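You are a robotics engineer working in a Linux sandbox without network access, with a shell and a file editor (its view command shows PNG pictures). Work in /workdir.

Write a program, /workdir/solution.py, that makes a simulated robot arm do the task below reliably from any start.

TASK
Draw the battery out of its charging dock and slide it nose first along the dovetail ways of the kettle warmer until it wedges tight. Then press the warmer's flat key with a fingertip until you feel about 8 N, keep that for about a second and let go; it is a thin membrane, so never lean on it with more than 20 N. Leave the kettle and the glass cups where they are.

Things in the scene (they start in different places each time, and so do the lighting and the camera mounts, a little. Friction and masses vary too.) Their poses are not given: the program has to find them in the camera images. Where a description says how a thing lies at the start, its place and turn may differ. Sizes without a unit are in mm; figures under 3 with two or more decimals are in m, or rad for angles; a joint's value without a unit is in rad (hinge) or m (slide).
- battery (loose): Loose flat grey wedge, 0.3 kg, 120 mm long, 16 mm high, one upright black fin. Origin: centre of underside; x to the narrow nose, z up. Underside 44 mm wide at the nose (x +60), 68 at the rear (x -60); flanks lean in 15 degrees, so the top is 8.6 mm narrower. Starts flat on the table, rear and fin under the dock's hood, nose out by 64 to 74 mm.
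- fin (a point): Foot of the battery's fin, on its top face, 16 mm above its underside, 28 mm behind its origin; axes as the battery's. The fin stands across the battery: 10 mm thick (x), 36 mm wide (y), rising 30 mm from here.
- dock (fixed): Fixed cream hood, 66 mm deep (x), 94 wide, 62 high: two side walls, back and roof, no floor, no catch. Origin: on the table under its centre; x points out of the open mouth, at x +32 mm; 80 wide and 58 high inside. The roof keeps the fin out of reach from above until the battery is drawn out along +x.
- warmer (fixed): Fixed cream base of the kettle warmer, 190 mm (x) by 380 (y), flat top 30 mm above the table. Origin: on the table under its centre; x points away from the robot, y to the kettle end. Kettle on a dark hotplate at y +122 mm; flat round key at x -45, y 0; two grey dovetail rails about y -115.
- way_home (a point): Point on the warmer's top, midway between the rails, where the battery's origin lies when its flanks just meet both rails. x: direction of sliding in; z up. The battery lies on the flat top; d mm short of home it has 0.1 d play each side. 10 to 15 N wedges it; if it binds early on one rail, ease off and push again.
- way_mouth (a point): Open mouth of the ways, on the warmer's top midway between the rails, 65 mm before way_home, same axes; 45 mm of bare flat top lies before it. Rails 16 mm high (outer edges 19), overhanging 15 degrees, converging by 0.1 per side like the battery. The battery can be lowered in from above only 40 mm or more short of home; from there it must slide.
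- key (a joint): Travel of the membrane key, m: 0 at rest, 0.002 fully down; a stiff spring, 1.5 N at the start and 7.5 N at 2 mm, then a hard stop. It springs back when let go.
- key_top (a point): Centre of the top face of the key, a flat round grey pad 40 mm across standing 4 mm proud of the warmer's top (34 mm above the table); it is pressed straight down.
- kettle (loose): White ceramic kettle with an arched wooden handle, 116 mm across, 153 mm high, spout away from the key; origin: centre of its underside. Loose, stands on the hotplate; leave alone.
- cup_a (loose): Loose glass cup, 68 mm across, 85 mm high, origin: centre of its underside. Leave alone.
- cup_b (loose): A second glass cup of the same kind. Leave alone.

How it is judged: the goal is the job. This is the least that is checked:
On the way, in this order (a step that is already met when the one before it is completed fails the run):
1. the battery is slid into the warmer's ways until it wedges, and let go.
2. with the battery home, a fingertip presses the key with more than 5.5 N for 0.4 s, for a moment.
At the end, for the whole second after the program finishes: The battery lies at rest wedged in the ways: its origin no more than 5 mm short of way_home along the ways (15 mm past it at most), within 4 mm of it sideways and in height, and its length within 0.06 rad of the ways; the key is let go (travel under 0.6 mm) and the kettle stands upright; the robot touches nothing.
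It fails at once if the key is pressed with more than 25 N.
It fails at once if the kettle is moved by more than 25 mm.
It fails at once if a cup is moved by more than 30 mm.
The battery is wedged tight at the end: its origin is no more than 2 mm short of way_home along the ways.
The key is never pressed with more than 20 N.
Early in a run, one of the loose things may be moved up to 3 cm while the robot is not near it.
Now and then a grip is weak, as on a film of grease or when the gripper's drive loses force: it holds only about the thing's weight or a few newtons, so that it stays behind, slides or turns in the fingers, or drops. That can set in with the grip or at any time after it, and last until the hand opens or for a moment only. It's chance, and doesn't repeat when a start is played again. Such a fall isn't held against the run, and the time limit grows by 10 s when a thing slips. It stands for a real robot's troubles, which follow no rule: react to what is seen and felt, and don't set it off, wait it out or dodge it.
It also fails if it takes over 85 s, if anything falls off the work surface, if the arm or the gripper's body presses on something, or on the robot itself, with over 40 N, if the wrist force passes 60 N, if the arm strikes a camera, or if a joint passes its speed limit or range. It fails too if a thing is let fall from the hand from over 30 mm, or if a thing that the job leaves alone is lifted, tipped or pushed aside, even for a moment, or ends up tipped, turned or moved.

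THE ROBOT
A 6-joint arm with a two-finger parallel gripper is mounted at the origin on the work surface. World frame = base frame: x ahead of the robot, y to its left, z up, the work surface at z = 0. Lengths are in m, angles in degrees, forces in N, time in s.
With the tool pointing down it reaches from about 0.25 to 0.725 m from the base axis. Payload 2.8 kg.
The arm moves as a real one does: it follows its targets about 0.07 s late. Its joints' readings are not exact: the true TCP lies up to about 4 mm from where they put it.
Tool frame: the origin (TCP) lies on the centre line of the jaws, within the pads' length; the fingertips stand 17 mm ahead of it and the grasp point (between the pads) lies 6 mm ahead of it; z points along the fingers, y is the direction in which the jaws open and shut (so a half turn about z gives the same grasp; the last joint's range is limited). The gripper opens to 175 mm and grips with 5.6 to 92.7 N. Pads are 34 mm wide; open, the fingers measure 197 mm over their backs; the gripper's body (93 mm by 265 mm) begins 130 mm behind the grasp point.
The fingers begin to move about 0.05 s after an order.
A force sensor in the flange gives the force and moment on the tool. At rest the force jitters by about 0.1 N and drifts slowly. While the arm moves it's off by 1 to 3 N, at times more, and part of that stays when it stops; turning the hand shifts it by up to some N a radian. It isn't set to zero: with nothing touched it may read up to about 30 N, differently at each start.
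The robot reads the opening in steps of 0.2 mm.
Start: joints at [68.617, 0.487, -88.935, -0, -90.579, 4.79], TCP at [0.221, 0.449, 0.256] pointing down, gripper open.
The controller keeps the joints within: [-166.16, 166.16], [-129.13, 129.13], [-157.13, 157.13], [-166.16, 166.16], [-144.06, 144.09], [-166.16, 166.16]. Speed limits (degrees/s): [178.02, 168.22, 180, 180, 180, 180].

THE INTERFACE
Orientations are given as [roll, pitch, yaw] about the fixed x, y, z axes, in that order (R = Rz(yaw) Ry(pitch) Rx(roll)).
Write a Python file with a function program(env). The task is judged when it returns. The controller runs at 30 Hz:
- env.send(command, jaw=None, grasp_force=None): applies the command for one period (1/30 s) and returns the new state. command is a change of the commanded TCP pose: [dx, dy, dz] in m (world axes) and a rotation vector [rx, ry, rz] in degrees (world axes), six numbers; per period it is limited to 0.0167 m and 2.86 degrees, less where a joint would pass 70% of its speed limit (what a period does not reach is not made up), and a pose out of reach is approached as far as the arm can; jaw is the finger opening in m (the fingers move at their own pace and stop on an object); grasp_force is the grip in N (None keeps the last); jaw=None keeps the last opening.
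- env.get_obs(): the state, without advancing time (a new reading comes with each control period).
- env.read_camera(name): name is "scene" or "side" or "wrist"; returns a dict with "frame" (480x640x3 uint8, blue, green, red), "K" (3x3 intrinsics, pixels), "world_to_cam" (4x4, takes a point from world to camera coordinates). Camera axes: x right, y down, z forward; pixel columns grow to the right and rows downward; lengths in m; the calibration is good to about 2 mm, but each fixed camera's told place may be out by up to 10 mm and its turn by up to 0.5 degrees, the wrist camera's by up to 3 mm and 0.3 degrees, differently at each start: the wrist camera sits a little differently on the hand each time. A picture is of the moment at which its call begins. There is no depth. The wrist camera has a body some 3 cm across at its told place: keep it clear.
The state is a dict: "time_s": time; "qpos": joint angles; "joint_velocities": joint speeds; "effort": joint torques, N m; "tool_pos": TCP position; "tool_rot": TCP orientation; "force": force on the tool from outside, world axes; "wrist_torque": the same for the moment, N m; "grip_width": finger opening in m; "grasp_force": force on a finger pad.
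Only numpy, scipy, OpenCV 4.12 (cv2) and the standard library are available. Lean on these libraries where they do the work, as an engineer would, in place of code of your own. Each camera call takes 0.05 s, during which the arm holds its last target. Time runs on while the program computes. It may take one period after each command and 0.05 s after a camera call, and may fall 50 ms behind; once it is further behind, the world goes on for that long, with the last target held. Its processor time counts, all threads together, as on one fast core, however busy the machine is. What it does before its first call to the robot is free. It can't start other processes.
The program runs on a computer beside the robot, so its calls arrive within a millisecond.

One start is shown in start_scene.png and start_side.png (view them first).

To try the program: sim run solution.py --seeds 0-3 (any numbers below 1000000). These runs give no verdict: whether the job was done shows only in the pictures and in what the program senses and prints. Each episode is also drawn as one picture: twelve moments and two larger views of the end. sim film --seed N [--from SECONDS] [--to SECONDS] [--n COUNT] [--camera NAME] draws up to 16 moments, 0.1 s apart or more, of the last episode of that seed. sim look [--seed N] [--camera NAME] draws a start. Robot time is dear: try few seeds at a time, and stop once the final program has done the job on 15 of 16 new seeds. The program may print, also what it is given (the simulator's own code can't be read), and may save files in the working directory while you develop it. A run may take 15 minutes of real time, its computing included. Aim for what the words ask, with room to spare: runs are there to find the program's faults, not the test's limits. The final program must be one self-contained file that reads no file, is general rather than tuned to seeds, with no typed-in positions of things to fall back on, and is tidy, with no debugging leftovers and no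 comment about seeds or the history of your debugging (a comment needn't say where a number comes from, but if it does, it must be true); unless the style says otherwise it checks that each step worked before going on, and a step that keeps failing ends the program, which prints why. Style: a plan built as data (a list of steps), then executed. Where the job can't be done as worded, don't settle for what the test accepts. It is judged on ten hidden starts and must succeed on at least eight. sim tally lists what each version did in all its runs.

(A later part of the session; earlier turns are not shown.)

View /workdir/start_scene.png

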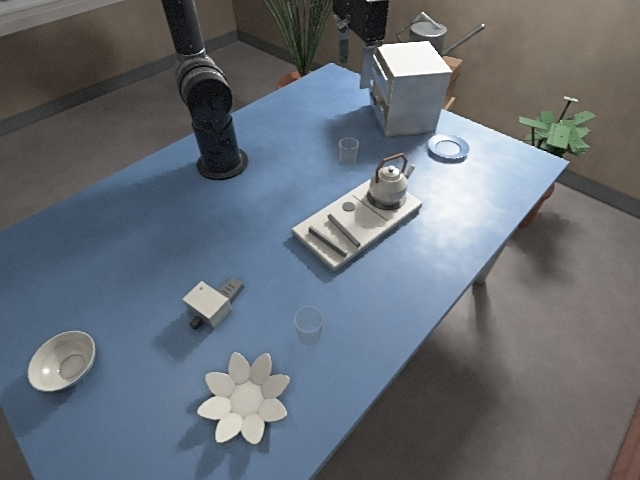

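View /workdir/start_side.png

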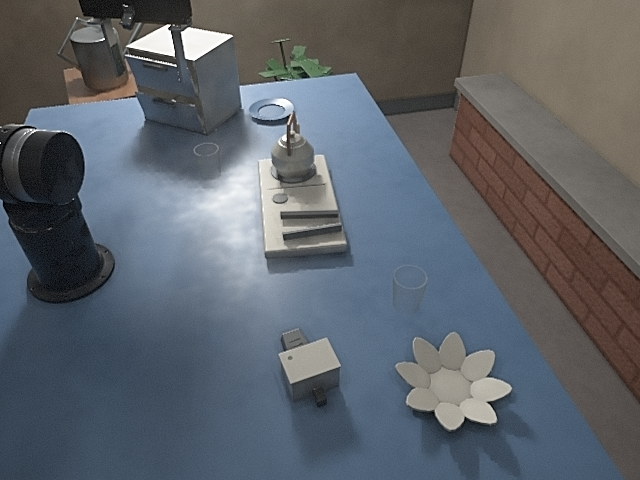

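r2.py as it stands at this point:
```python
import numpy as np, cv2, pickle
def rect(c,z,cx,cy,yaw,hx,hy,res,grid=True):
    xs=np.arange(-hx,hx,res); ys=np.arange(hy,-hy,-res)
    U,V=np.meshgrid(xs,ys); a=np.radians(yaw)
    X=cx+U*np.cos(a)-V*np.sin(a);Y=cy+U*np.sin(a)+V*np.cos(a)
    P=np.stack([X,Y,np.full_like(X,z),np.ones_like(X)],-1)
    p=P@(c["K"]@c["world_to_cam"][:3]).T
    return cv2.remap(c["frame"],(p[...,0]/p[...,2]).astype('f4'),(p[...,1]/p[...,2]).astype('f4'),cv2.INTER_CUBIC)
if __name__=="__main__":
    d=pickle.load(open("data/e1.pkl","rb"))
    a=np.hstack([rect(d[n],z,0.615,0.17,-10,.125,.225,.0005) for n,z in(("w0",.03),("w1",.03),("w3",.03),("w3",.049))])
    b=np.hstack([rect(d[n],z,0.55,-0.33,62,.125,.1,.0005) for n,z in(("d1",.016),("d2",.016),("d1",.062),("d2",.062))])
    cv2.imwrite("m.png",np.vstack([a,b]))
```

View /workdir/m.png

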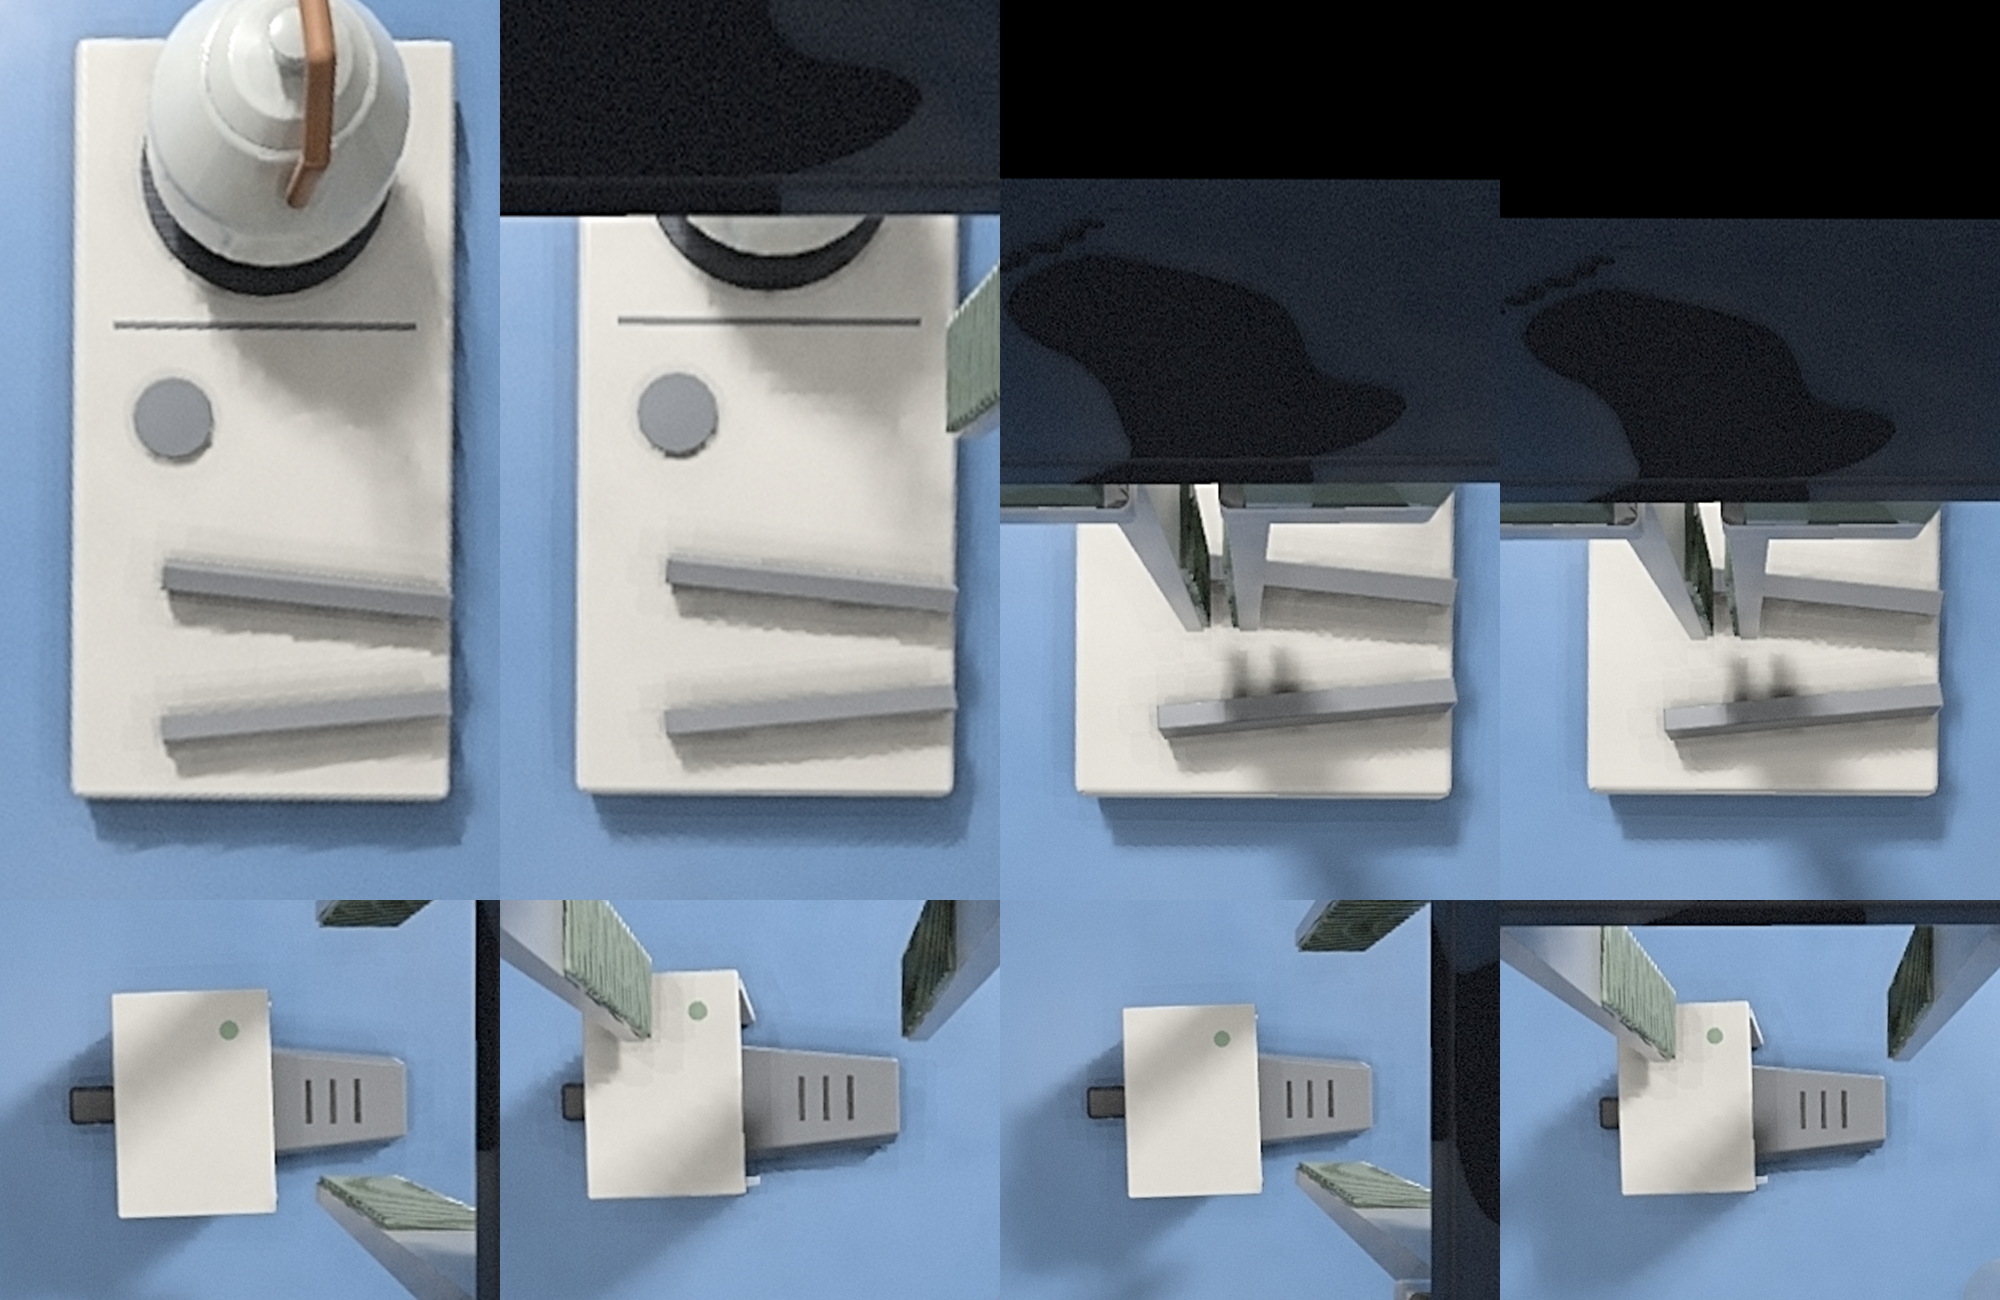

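```bash
cd /workdir; cat > p_head.py <<'E'
"""Draw the battery from its dock, wedge it in the warmer's ways, press the key.

Things are found by fitting edge models to the pictures: roughly in the fixed
cameras, then closely in the wrist camera. Every contact is made by feel.
Lengths are in m, angles in degrees, forces in N; poses are 4x4 matrices.
"""
from collections import namedtuple

import cv2
import numpy as np
from scipy.optimize import least_squares
from scipy.spatial import ConvexHull
from scipy.spatial.transform import Rotation

cv2.setNumThreads(1)
MM = 1e-3


class StepFailed(Exception):
    """A step did not have the effect it should have."""


# ---------------------------------------------------------------- poses

def pose(x=0.0, y=0.0, z=0.0, yaw=0.0, pitch=0.0, roll=0.0):
    T = np.eye(4)
    T[:3, :3] = Rotation.from_euler("xyz", [roll, pitch, yaw], degrees=True).as_matrix()
    T[:3, 3] = x, y, z
    return T


def apply(T, points):
    return np.asarray(points) @ T[:3, :3].T + T[:3, 3]


def inv(T):
    return np.linalg.inv(T)


def yaw_of(T):
    return np.degrees(np.arctan2(T[1, 0], T[0, 0]))


def tilt_of(T):
    return np.degrees(np.arccos(min(1.0, abs(T[2, 2]))))


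def wrap(angle):
    return (angle + 180.0) % 360.0 - 180.0


def level(T, z):
    """T laid flat at height z."""
    return pose(T[0, 3], T[1, 3], z, yaw_of(T))


def raised(T, dz):
    return pose(z=dz) @ T


# ---------------------------------------------------------------- edge models (given in mm)

def rectangle(x0, x1, y0, y1, z):
    return np.array([[x0, y0, z], [x1, y0, z], [x1, y1, z], [x0, y1, z]], float)


def wedge(rear, nose, z):
    return np.array([[-60, -rear, z], [60, -nose, z], [60, nose, z], [-60, rear, z]], float)


def circle(x, y, z, radius):
    a = np.linspace(0, 2 * np.pi, 32, endpoint=False)
    return np.c_[x + radius * np.cos(a), y + radius * np.sin(a), np.full(32, z)]


def rail(side):
    """Foot and top outlines of one dovetail rail, in the warmer's frame."""
    def outline(inner, z_inner, outer, z_outer):
        corners = [(-50, inner, z_inner), (90, inner, z_inner), (90, outer, z_outer), (-50, outer, z_outer)]
        points = [(x, -115 + side * (28 - 0.1 * (x - 15) + out), 30 + z) for x, out, z in corners]
        return np.array(points[::side], float)
    return outline(0, 0, 12.4, 0), outline(-4.3, 16, 7.3, 19)


def solid(*outlines):
    """Face planes of the convex body spanned by some outlines."""
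    return np.unique(ConvexHull(np.vstack(outlines) * MM).equations.round(7), axis=0)


class Model:
    """Points along the edges of a thing, and the convex bodies that can hide them.

    Outlines run anticlockwise. Those in `dark` are darker inside than outside.
    """

    def __init__(self, plain, dark=(), solids=(), spacing=3.0):
        points, tangents, is_dark = [], [], []
        for flag, outlines in ((False, plain), (True, dark)):
            for outline in outlines:
                for a, b in zip(outline, np.roll(outline, -1, axis=0)):
                    length = np.linalg.norm(b - a)
                    if length < 3.5:
                        continue
                    n = max(1, int(length / spacing))
                    points += [a + (b - a) * (i + 0.5) / n for i in range(n)]
                    tangents += [(b - a) / length] * n
                    is_dark += [flag] * n
        self.points = np.array(points) * MM
        self.tangents = np.array(tangents)
        self.dark = np.array(is_dark)
        self.solids = list(solids)

    def bodies(self, T):
        return [planes @ inv(T) for planes in self.solids]


WARMER_TOP = rectangle(-94, 94, -189, 189, 30)
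WARMER = Model(
    plain=[WARMER_TOP],
    dark=[rail(1)[1], rail(-1)[1], circle(-45, 0, 34, 20), rectangle(-75, 75, 45.5, 48.5, 30)],
    solids=[solid(*rail(1)), solid(*rail(-1)), solid(circle(0, 122, 36, 62), circle(0, 122, 130, 50))],
    spacing=4.0)

DOCK_ROOF = rectangle(-34, 32, -47, 47, 62)
DOCK = Model(plain=[DOCK_ROOF], solids=[solid(DOCK_ROOF, DOCK_ROOF * [1, 1, 0])])

FIN_TOP = rectangle(-33, -23, -18, 18, 46)
BATTERY = Model(
    plain=[wedge(34, 22, 0), wedge(29.7, 17.7, 16), FIN_TOP],
    dark=[rectangle(x - 1.5, x + 1.5, -11, 11, 16) for x in (12, 24, 36)],
    solids=[solid(wedge(34, 22, 0), wedge(29.7, 17.7, 16)), solid(FIN_TOP, FIN_TOP - [0, 0, 30])],
    spacing=2.0)

CUP_RIM = Model(plain=[circle(0, 0, 85, 33)])


def hand_bodies(tool, opening):
    """The gripper's body and fingers, a little oversize, as they block the view."""
    gap = opening / MM / 2
    shapes = [solid(rectangle(-50, 50, -135, 135, -120), rectangle(-50, 50, -135, 135, -200))]
    for side in (1, -1):
        shapes.append(solid(rectangle(-21, 21, side * (gap - 4), side * (gap + 13), 19),
                            rectangle(-21, 21, side * (gap - 4), side * (gap + 20), -125)))
    return [planes @ inv(tool) for planes in shapes]


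# ---------------------------------------------------------------- vision

class View:
    """One calibrated picture, with the bodies known to stand in its way."""

    def __init__(self, shot, blockers=()):
        self.image = cv2.GaussianBlur(shot["frame"].astype(np.float32), (0, 0), 0.7)
        self.projection = shot["K"] @ shot["world_to_cam"][:3]
        self.eye = inv(shot["world_to_cam"])[:3, 3]
        self.blockers = list(blockers)

    def project(self, points):
        p = points @ self.projection[:, :3].T + self.projection[:, 3]
        return p[..., :2] / p[..., 2:]

    def sample(self, pixels):
        return cv2.remap(self.image, pixels.astype(np.float32), None, cv2.INTER_CUBIC,
                         borderMode=cv2.BORDER_REPLICATE)

    def sees(self, points, bodies):
        """Which points lie in the picture with no body between them and the lens."""
        pixels = self.project(points)
        seen = np.all((pixels > 4) & (pixels < np.array(self.image.shape[1::-1]) - 5), axis=1)
        for planes in self.blockers + bodies:
            height = points @ planes[:, :3].T + planes[:, 3] + 0.2 * MM
            slope = (self.eye - points) @ planes[:, :3].T
            t = -height / np.where(np.abs(slope) < 1e-9, 1e-9, slope)
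            enter = np.where(slope < 0, t, 0).max(axis=1).clip(0)
            leave = np.where(slope >= 0, t, 1).min(axis=1)
            seen &= enter >= leave
        return seen


def search(model, z, views, centre, reach, cell, slack=0.0, yaw_step=5, count=4):
    """Likeliest poses for a model lying flat at height z within `reach` of `centre`.

    Its main face is matched, by edge direction, against each view as seen from
    straight above. The views may disagree by `slack`.
    """
    face_z = np.median(model.points[:, 2])
    on_face = np.abs(model.points[:, 2] - face_z) < 5 * MM
    points, tangents = model.points[on_face], model.tangents[on_face]
    half = int(np.linalg.norm(points[:, :2], axis=1).max() / cell) + 2
    xs, ys = (c + cell * np.arange(-int(r / cell) - half, int(r / cell) + half + 1)
              for c, r in zip(centre, np.broadcast_to(reach, 2)))
    ground = np.stack([*np.meshgrid(xs, ys), np.full((len(ys), len(xs)), z + face_z)], axis=-1)
    fields = []
    for view in views:
        top = view.sample(view.project(ground))
        gx, gy = (cv2.Sobel(top, cv2.CV_32F, dx, 1 - dx, scale=1 / 8) for dx in (1, 0))
        weight = 1 / ((gx * gx + gy * gy).sum(axis=2) + 60)
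        fields.append([cv2.GaussianBlur(f.sum(axis=2) * weight, (0, 0), 0.8)
                       for f in (gy * gy - gx * gx, -2 * gx * gy)])
    spread = np.ones((2 * int(slack / cell / 2) + 1,) * 2, np.uint8)
    yaws = np.arange(0, 360, yaw_step)
    scores = np.zeros((len(yaws), len(ys) - 2 * half, len(xs) - 2 * half), np.float32)
    for score, yaw in zip(scores, yaws):
        turn = pose(yaw=yaw)
        col, row = (np.rint(apply(turn, points)[:, :2] / cell).astype(int) + half).T
        direction = 2 * np.arctan2(*apply(turn, tangents)[:, 1::-1].T)
        for channel, wave in enumerate((np.cos, np.sin)):
            pass
        templates = np.zeros((2, 2 * half + 1, 2 * half + 1), np.float32)
        np.add.at(templates[0], (row, col), np.cos(direction) / len(points))
        np.add.at(templates[1], (row, col), np.sin(direction) / len(points))
        for field in fields:
            match = sum(cv2.matchTemplate(f, t, cv2.TM_CCORR) for f, t in zip(field, templates))
            score += cv2.dilate(match, spread) / len(views)
    found = []
    near = int(max(slack, 10 * MM) / cell) + 1
    for _ in range(count):
        k, row, col = np.unravel_index(scores.argmax(), scores.shape)
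        found.append((float(scores[k, row, col]), pose(xs[col + half], ys[row + half], z, yaws[k])))
        scores[np.abs(wrap(yaws - yaws[k])) <= 20,
               max(0, row - near):row + near + 1, max(0, col - near):col + near + 1] = -1
    return found


def find_edges(model, T, view, bodies, radius):
    """For each visible model point, the image edge within `radius` pixels across it.

    Returns the points, their image normals, the edges' pixels and their offsets
    (infinite where there is no edge).
    """
    world = apply(T, model.points)
    seen = view.sees(world, model.bodies(T) + bodies)
    if not seen.any():
        return np.zeros((0, 3)), np.zeros((0, 2)), np.zeros((0, 2)), np.zeros(0)
    pixels = view.project(world[seen])
    along = view.project(apply(T, (model.points + MM * model.tangents)[seen])) - pixels
    outward = along[:, ::-1] * [-1, 1] / np.linalg.norm(along, axis=1, keepdims=True)
    steps = np.arange(-radius - 1, radius + 1.01, 0.5)
    profile = view.sample(pixels[:, None] + steps[:, None] * outward[:, None])
    change = profile[:, 2:] - profile[:, :-2]
    strength = np.where(model.dark[seen, None], change.mean(axis=2), np.sqrt((change ** 2).mean(axis=2)))
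    before, here, after = strength[:, :-2], strength[:, 1:-1], strength[:, 2:]
    steps = steps[2:-2]
    merit = np.where((here >= before) & (here > after) & (here > 4), np.sqrt(np.abs(here)), 0)
    merit = merit * np.exp(-(steps / radius) ** 2)
    best = np.arange(len(pixels)), merit.argmax(axis=1)
    curve = np.minimum(before[best] - 2 * here[best] + after[best], -1e-6)
    offset = steps[best[1]] + np.clip(0.25 * (before[best] - after[best]) / curve, -0.25, 0.25)
    edges = pixels + offset[:, None] * outward
    return model.points[seen], outward, edges, np.where(merit[best] > 0, offset, np.inf)


Fit = namedtuple("Fit", "pose quality")
FLAT = (30 * MM, 30 * MM, 2 * MM, 20, 0.01, 0.01)
FREE = (30 * MM, 30 * MM, 15 * MM, 20, 15, 15)


def fit(model, guess, views, freedom=FLAT, bodies=(), radii=(5, 3, 2, 1.5, 1.5)):
    """Pull a model onto the edges in the views.

    `freedom` says how far (x, y, z, yaw, pitch, roll) may be from the guess. The
    quality is the share of the visible points that end up on an edge.
    """
    freedom, bodies, x = np.array(freedom), list(bodies), np.zeros(6)

    def placed(x):
        return guess @ pose(*(x * freedom))

    for radius in radii:
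        matches = [find_edges(model, placed(x), view, bodies, radius) for view in views]

        def residuals(x):
            T = placed(x)
            gaps = [((view.project(apply(T, points)) - edges) * normals).sum(axis=1)[np.isfinite(offsets)]
                    for view, (points, normals, edges, offsets) in zip(views, matches)]
            gaps = np.concatenate(gaps) / (0.35 * radius)
            return np.r_[np.sign(gaps) * np.sqrt(np.log1p(gaps ** 2)), x]

        x = least_squares(residuals, x, method="lm", max_nfev=40, xtol=1e-3, ftol=1e-3).x
    offsets = np.concatenate([find_edges(model, placed(x), view, bodies, 2)[3] for view in views])
    return Fit(placed(x), (np.abs(offsets) < 0.8).sum() / max(len(offsets), 0.3 * len(model.points)))


def best_fit(model, guesses, views, **options):
    return max((fit(model, guess, views, **options) for guess in guesses), key=lambda f: f.quality)
E
python3 - <<'E'
s=open('/workdir/p_head.py').read()
s=s.replace("        for channel, wave in enumerate((np.cos, np.sin)):\n            pass\n","")
open('/workdir/p_head.py','w').write(s)
E
cat > vz.py <<'E'
from p_head import *
import pickle,time
np.set_printoptions(precision=2,suppress=True,linewidth=160)
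def show(T): return np.r_[T[:3,3]*1e3,Rotation.from_matrix(T[:3,:3]).as_euler("xyz",degrees=True)[::-1]]
def mk(c):
    if "obs" in c:
        o=c["obs"];return View(c,hand_bodies(pose(*o["tool_pos"],*o["tool_rot"][::-1]),o["grip_width"]))
    return View(c)
def overlay(v,m,T,bodies=(),S=5,size=640):
    w=apply(T,m.points);seen=v.sees(w,m.bodies(T)+list(bodies));px=v.project(w)
    off=find_edges(m,T,v,list(bodies),2)[3]
    q=px[seen] if seen.any() else px
    c=(q.min(0)+q.max(0))/2;S=size/((q.max(0)-q.min(0)).max()+24)
    M=np.array([[S,0,size/2-S*c[0]],[0,S,size/2-S*c[1]]])
    im=cv2.warpAffine(v.image,M,(size,size),flags=cv2.INTER_CUBIC).clip(0,255).astype('u1')
    for p,o in zip(px[seen],off): cv2.circle(im,tuple(np.rint(M@[*p,1]).astype(int).tolist()),1,(0,255,0) if abs(o)<.8 else (0,0,255),-1)
    return im
def grid(ims,n=3,f="m.png"):
    ims=ims+[np.zeros_like(ims[0])]*(-len(ims)%n)
    cv2.imwrite(f,np.vstack([np.hstack(ims[i:i+n]) for i in range(0,len(ims),n)]))
E
cat > t1.py <<'E'
from vz import *
d=pickle.load(open("data/e1.pkl","rb"));V={k:mk(c) for k,c in d.items()}
fx=[V["scene"],V["side"]]
R={}
for n,m,cell,ys in(("w",WARMER,4*MM,4),("d",DOCK,3*MM,6),("c",CUP_RIM,3*MM,360)):
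    t=time.time();r=search(m,0,fx,(0.5,0),(0.3,0.55),cell,slack=20*MM,yaw_step=ys,count=5);print(n,time.time()-t)
    for s,T in r:print(round(s,2),show(T))
    R[n]=r
ims=[]
W=R["w"][0][1]
for k in("w0","w1","w2","w3"):
    t=time.time();f=fit(WARMER,W,[V[k]],radii=(12,8,5,3,2,1.5,1.5));print(k,show(f.pose),f.quality,time.time()-t);ims.append(overlay(V[k],WARMER,f.pose))
D=pose(.533,-.365,0,63)
for k in("d0","d1","d2"):
    r=search(DOCK,0,[V[k]],D[:2,3],0.03,2*MM)
    f=best_fit(DOCK,[T for s,T in r if abs(wrap(yaw_of(T)-63))<45],[V[k]]);print(k,show(f.pose),f.quality)
    t=time.time();r=search(BATTERY,0,[V[k]],D[:2,3],0.08,1.5*MM,yaw_step=4);print([(round(s,2),show(T)[[0,1,3]]) for s,T in r])
    b=best_fit(BATTERY,[T for s,T in r],[V[k]],bodies=DOCK.bodies(f.pose));print(k,show(b.pose),show(inv(f.pose)@b.pose),b.quality,time.time()-t)
    if k!="d0": ims.append(overlay(V[k],BATTERY,b.pose,DOCK.bodies(f.pose)))
grid(ims)
E
python3 t1.py
```

View /workdir/m.png

```text
w 1.1665568351745605
0.64 [612. 180.   0. -12.   0.   0.]
0.53 [612. 168.   0. 168.   0.   0.]
0.49 [608. 140.   0. 168.   0.   0.]
0.47 [600. 104.   0. 168.   0.   0.]
0.46 [616. 208.   0. -12.   0.   0.]
d 0.45821690559387207
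0.77 [ 521. -363.    0.   60.    0.    0.]
0.76 [ 518. -366.    0. -120.    0.    0.]
0.54 [ 542. -372.    0. -114.    0.    0.]
0.48 [ 545. -372.    0.   66.    0.    0.]
0.47 [ 512. -342.    0. -120.    0.    0.]
c 0.05132484436035156
0.54 [317. 312.   0.   0.   0.   0.]
0.41 [575. 522.   0.   0.   0.   0.]
0.41 [ 515. -363.    0.    0.    0.    0.]
0.4 [ 539. -375.    0.    0.    0.    0.]
0.36 [ 707. -261.    0.    0.    0.    0.]
w0 [623.43 183.42   2.18 -10.38  -0.     0.01] 0.7971887550200804 0.11208748817443848
w1 [632.85 177.05  -3.   -15.51  -0.     0.  ] 0.24632352941176472 0.10835552215576172
w2 [665.95 176.47   2.73 -10.4   -0.    -0.  ] 0.39800995024875624 0.0809469223022461
w3 [665.36 176.5    2.08 -10.38  -0.    -0.  ] 0.40422885572139305 0.10117483139038086
d0 [ 537.09 -354.72    3.09   63.96   -0.     -0.  ] 1.0
[(0.42, array([ 557., -314.,   60.])), (0.31, array([ 551. , -336.5,   64. ])), (0.3, array([ 569., -293.,   64.])), (0.29, array([ 539. , -339.5,  148. ]))]
d0 [ 549.38 -337.02   -1.66   64.02    0.      0.  ] [21.3  -3.27 -4.75  0.06  0.    0.  ] 0.4845814977973569 0.40233731269836426
d1 [ 536.76 -354.88    2.49   63.94    0.     -0.  ] 0.9905660377358491
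[(0.42, array([ 557., -314.,   60.])), (0.35, array([ 576.5, -285.5, -120. ])), (0.31, array([ 569., -293.,   64.])), (0.29, array([ 540.5, -339.5,  148. ]))]
d1 [ 538.49 -340.43   -0.35  148.53    0.     -0.  ] [13.73  4.79 -2.84 84.6  -0.   -0.  ] 0.43318649045521296 0.47760605812072754
d2 [ 534.79 -356.91    2.37   63.92    0.      0.  ] 1.0
[(0.47, array([ 555.5, -317. ,   64. ])), (0.36, array([ 561.5, -305. ,   64. ])), (0.36, array([ 515., -293., -116.])), (0.32, array([ 566., -293.,   64.]))]
d2 [ 556.07 -317.69    3.89   62.92   -0.     -0.  ] [44.59 -1.87  1.52 -1.01 -0.   -0.  ] 0.9084967320261438 0.4629824161529541
```

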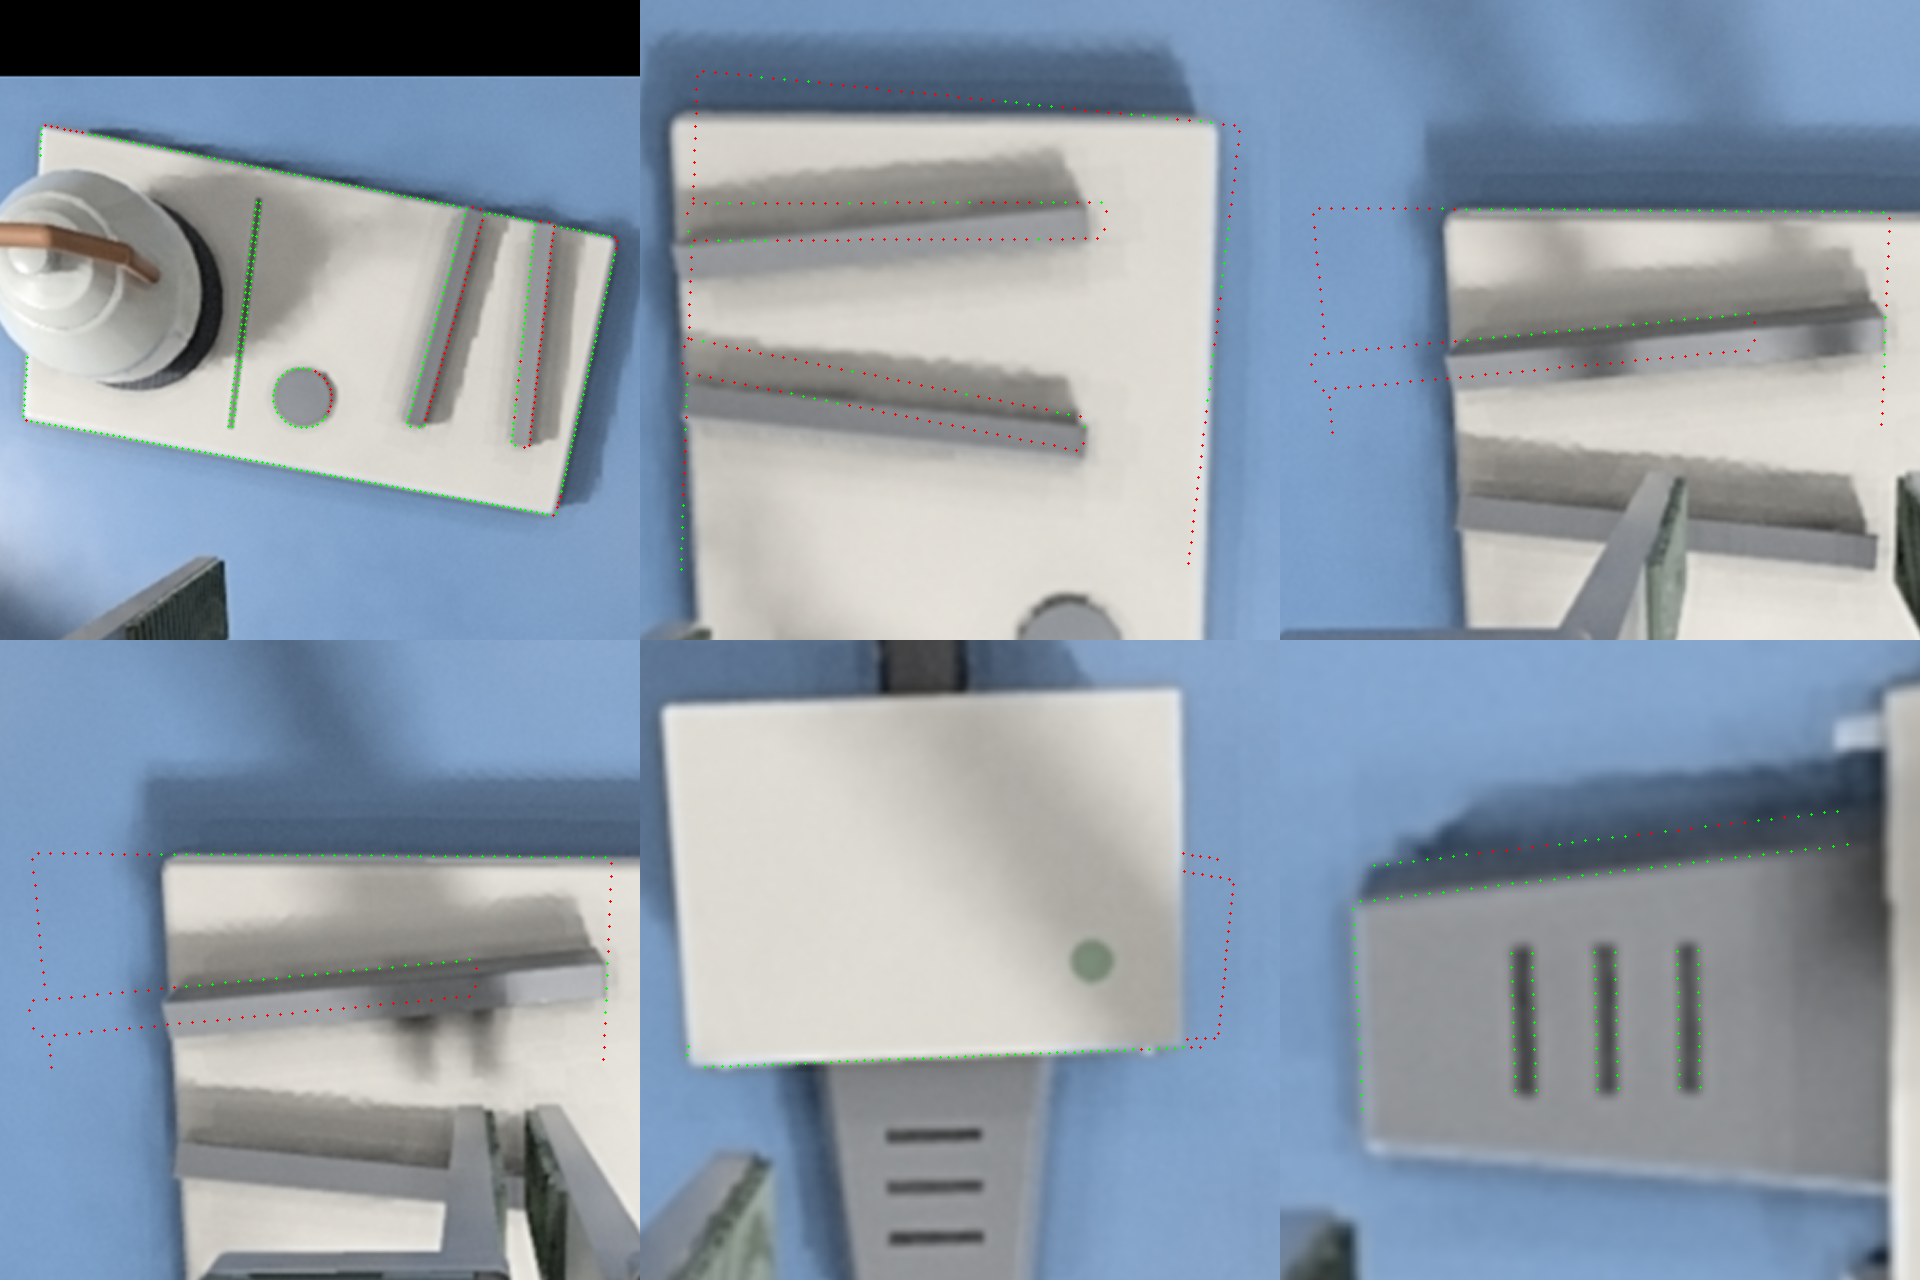

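```bash
cd /workdir; python3 - <<'E'
s=open('/workdir/p_head.py').read()
s=s.replace("""            gaps = np.concatenate(gaps) / (0.35 * radius)
            return np.r_[np.sign(gaps) * np.sqrt(np.log1p(gaps ** 2)), x]

        x = least_squares(residuals, x, method="lm", max_nfev=40, xtol=1e-3, ftol=1e-3).x
""","""            return np.r_[np.concatenate(gaps) / (0.35 * radius), x]

        x = x + least_squares(lambda dx: residuals(x + dx), np.zeros(6), loss="soft_l1", f_scale=0.6,
                              max_nfev=8, ftol=1e-3).x
""")
s=s.replace("FLAT = (30 * MM, 30 * MM, 2 * MM, 20, 0.01, 0.01)","FLAT = (10 * MM, 10 * MM, 2 * MM, 8, 0.01, 0.01)").replace("FREE = (30 * MM, 30 * MM, 15 * MM, 20, 15, 15)","FREE = (10 * MM, 10 * MM, 8 * MM, 8, 8, 8)")
open('/workdir/p_head.py','w').write(s)
s=open('t1.py').read()
s=s.replace("f=fit(WARMER,W,[V[k]],radii=(12,8,5,3,2,1.5,1.5))","f=best_fit(WARMER,[T for s,T in search(WARMER,0,[V[k]],W[:2,3],0.03,3*MM,yaw_step=3,count=2)],[V[k]])")
open('t1.py','w').write(s)
E
python3 t1.py | tail -16
```

View /workdir/m.png

```text
0.41 [ 515. -363.    0.    0.    0.    0.]
0.4 [ 539. -375.    0.    0.    0.    0.]
0.36 [ 707. -261.    0.    0.    0.    0.]
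w0 [623.42 183.39   2.2  -10.38  -0.     0.01] 0.7951807228915663 0.9811794757843018
w1 [626.01 185.05   0.82 -10.4   -0.     0.  ] 0.6791044776119403 0.775641679763794
w2 [629.63 208.59   0.35 169.69   0.     0.  ] 0.20522388059701493 0.7466785907745361
w3 [628.36 184.51   0.08 168.53   0.    -0.  ] 0.373134328358209 0.8028261661529541
d0 [ 537.09 -354.72    3.18   63.96   -0.     -0.  ] 1.0
[(0.42, array([ 557., -314.,   60.])), (0.31, array([ 551. , -336.5,   64. ])), (0.3, array([ 569., -293.,   64.])), (0.29, array([ 539. , -339.5,  148. ]))]
d0 [ 548.66 -336.67   -1.73   63.93    0.     -0.  ] [21.3  -2.48 -4.91 -0.03  0.   -0.  ] 0.4772393538913363 0.5010406970977783
d1 [ 536.76 -354.88    2.52   63.94    0.     -0.  ] 0.9905660377358491
[(0.42, array([ 557., -314.,   60.])), (0.35, array([ 576.5, -285.5, -120. ])), (0.31, array([ 569., -293.,   64.])), (0.29, array([ 540.5, -339.5,  148. ]))]
d1 [ 538.72 -340.36   -1.43  148.52    0.      0.  ] [13.9   4.62 -3.96 84.58 -0.   -0.  ] 0.4478707782672541 0.4706878662109375
d2 [ 534.8  -356.87    2.5    63.92    0.      0.  ] 1.0
[(0.47, array([ 555.5, -317. ,   64. ])), (0.36, array([ 561.5, -305. ,   64. ])), (0.36, array([ 515., -293., -116.])), (0.32, array([ 566., -293.,   64.]))]
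d2 [ 556.08 -317.74    4.67   62.9    -0.      0.  ] [44.51 -1.91  2.17 -1.02 -0.   -0.  ] 0.9215686274509803 0.46339964866638184
```

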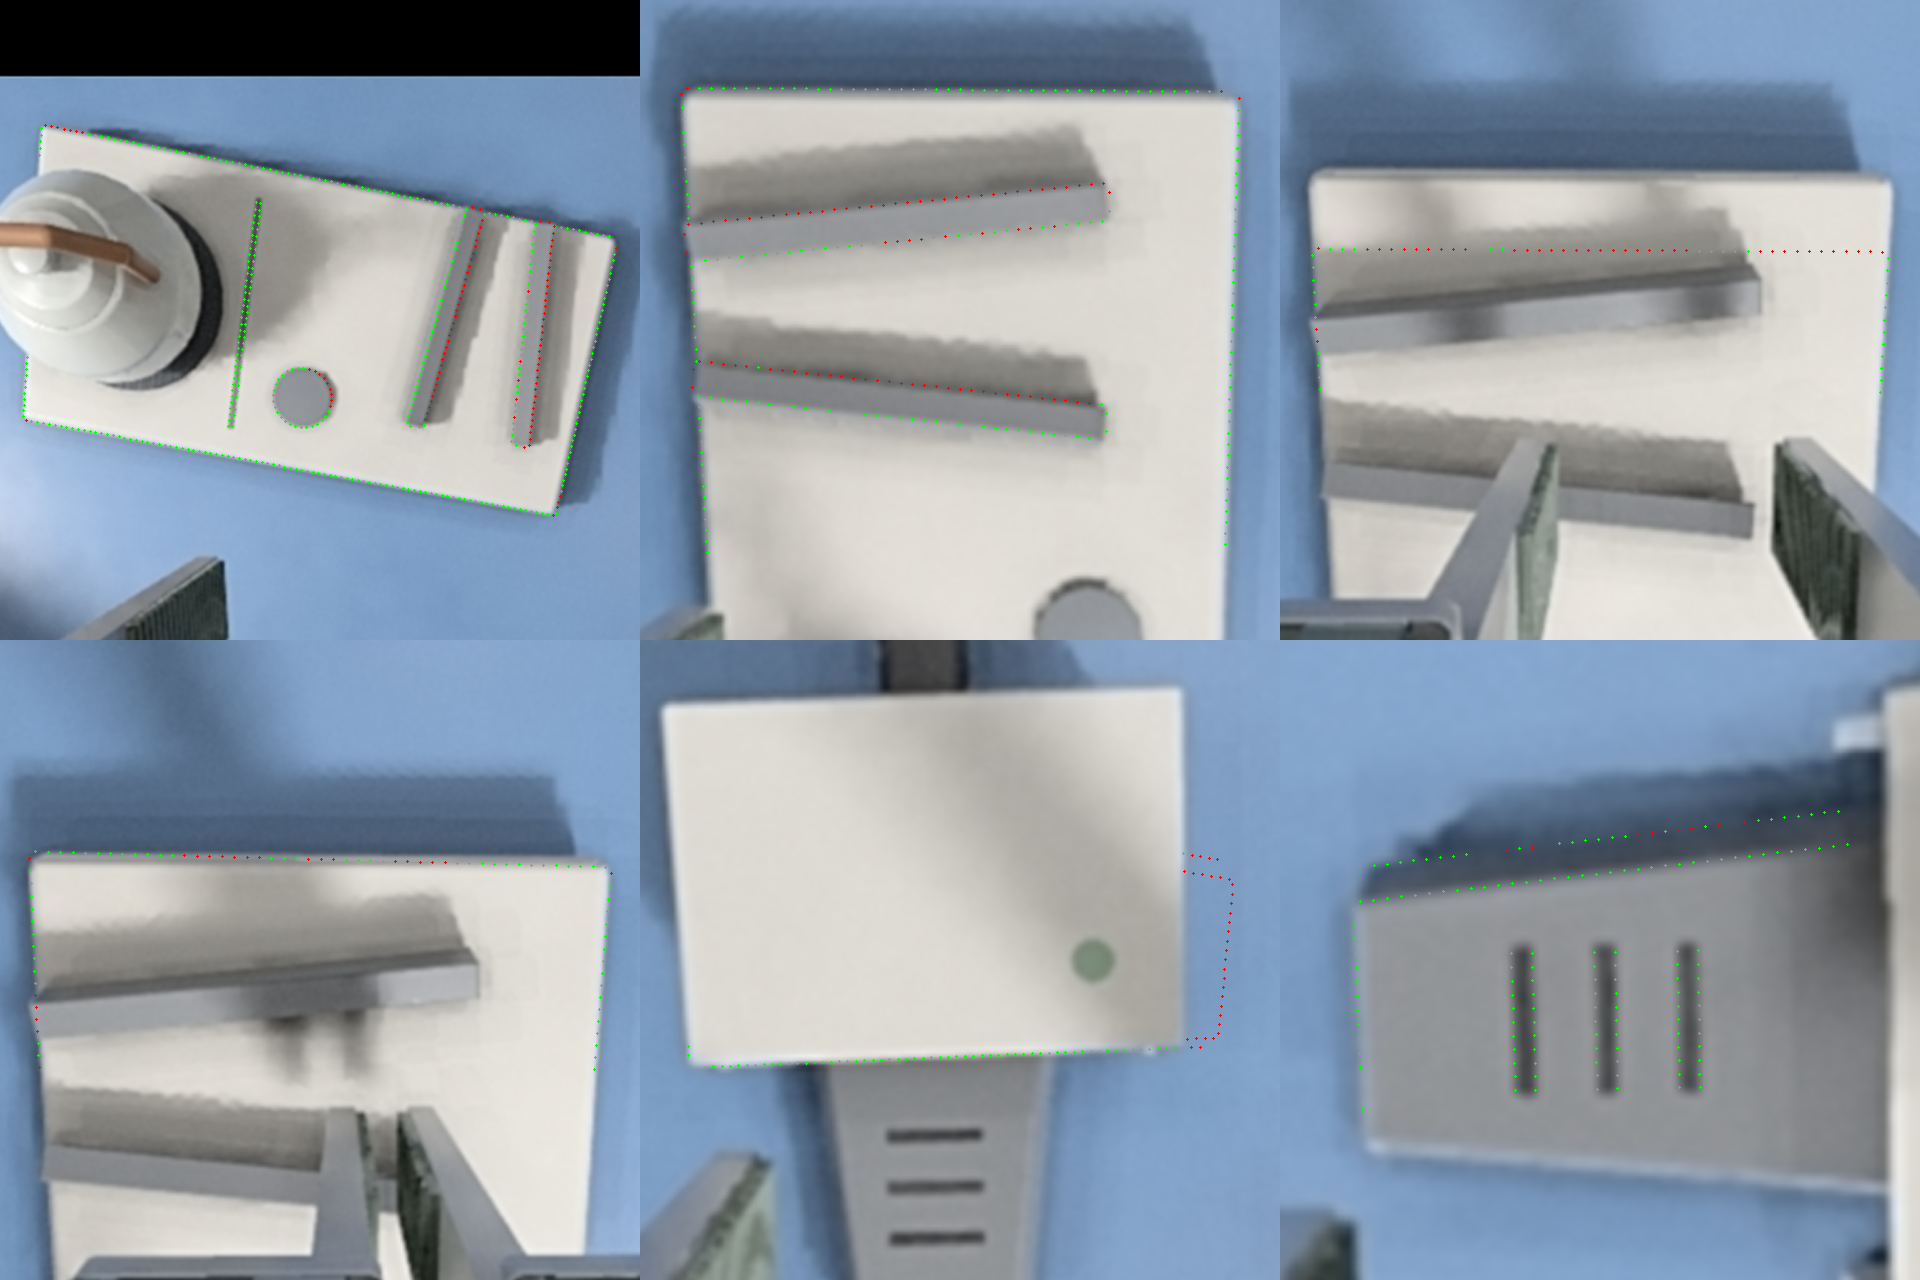

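```bash
cd /workdir; python3 - <<'E'
s=open('/workdir/p_head.py').read()
s=s.replace("solid(rectangle(-50, 50, -135, 135, -120), rectangle(-50, 50, -135, 135, -200))","solid(rectangle(-22, 22, -135, 135, -122), rectangle(-22, 22, -135, 135, -200))")
s=s.replace("""    plain=[WARMER_TOP],
    dark=[rail(1)[1], rail(-1)[1], circle""","""    plain=[WARMER_TOP, *rail(1), *rail(-1)],
    dark=[circle""")
s=s.replace('''def search(model, z, views, centre, reach, cell, slack=0.0, yaw_step=5, count=4):
    """Likeliest poses for a model lying flat at height z within `reach` of `centre`.
''','''def search(model, guess, views, reach, turns, cell, slack=0.0, count=3):
    """Likeliest flat poses within `reach` of a guess and turned from it by one of `turns`.
''')
s=s.replace("    face_z = np.median(model.points[:, 2])\n","    centre, z, yaws = guess[:2, 3], guess[2, 3], yaw_of(guess) + np.array(turns)\n    face_z = np.median(model.points[:, 2])\n")
s=s.replace("    yaws = np.arange(0, 360, yaw_step)\n","")
open('/workdir/p_head.py','w').write(s)
E
cat > t1.py <<'E'
from vz import *
d=pickle.load(open("data/e1.pkl","rb"));V={k:mk(c) for k,c in d.items()}
ims=[];W=pose(.612,.18,0,-12)
for k in("w0","w1","w2","w3"):
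    t=time.time();f=best_fit(WARMER,[T for s,T in search(WARMER,W,[V[k]],0.03,range(-6,7,1),2*MM,count=2)],[V[k]]);print(k,show(f.pose),f.quality,time.time()-t);ims.append(overlay(V[k],WARMER,f.pose))
D=pose(.521,-.363,0,60)
for k in("d0","d1","d2"):
    r=search(DOCK,D,[V[k]],0.03,range(-12,13,3),2*MM)
    f=best_fit(DOCK,[T for s,T in r],[V[k]]);print(k,show(f.pose),f.quality)
    t=time.time();r=search(BATTERY,f.pose@pose(.05),[V[k]],0.04,range(-15,16,3),1*MM);print([(round(s,2),show(T)[[0,1,3]]) for s,T in r])
    b=best_fit(BATTERY,[T for s,T in r],[V[k]],bodies=DOCK.bodies(f.pose));print(k,show(b.pose),show(inv(f.pose)@b.pose),b.quality,time.time()-t)
    if k!="d0": ims.append(overlay(V[k],BATTERY,b.pose,DOCK.bodies(f.pose)))
grid(ims)
E
python3 t1.py
```

View /workdir/m.png

```text
w0 [623.51 183.67   1.61 -10.38  -0.     0.01] 0.8629173989455184 0.2773919105529785
w1 [626.06 185.3    1.21 -10.4   -0.    -0.  ] 0.8104166666666667 0.3080260753631592
w2 [626.17 185.6   -0.1  -10.61  -0.     0.  ] 0.6 0.2784919738769531
w3 [626.07 185.47   0.09 -10.63  -0.     0.  ] 0.6953405017921147 0.250765323638916
d0 [ 537.09 -354.72    3.2    63.96   -0.     -0.  ] 1.0
[(0.42, array([ 559.04, -315.8 ,   63.96])), (0.32, array([ 563.04, -303.8 ,   60.96])), (0.3, array([ 550.04, -335.8 ,   63.96]))]
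d0 [ 558.58 -316.      5.14   63.22   -0.     -0.  ] [44.22 -2.31  1.94 -0.74 -0.   -0.  ] 0.8847926267281107 0.2823829650878906
d1 [ 536.76 -354.88    2.53   63.93    0.     -0.  ] 0.9905660377358491
[(0.42, array([ 558.73, -315.96,   63.93])), (0.32, array([ 562.73, -303.96,   63.93])), (0.27, array([ 566.73, -291.96,   63.93]))]
d1 [ 558.42 -315.6     2.63   63.1    -0.     -0.  ] [44.8  -2.19  0.1  -0.84 -0.   -0.  ] 0.8356807511737089 0.294663667678833
d2 [ 534.86 -356.77    2.73   63.82    0.      0.  ] 1.0
[(0.5, array([ 555.91, -317.9 ,   63.82])), (0.36, array([ 560.91, -305.9 ,   63.82])), (0.33, array([ 577.91, -280.9 ,   63.82]))]
d2 [ 556.06 -317.85    6.66   62.89    0.     -0.  ] [44.28 -1.86  3.94 -0.93  0.   -0.  ] 0.8634361233480177 0.3131992816925049
```

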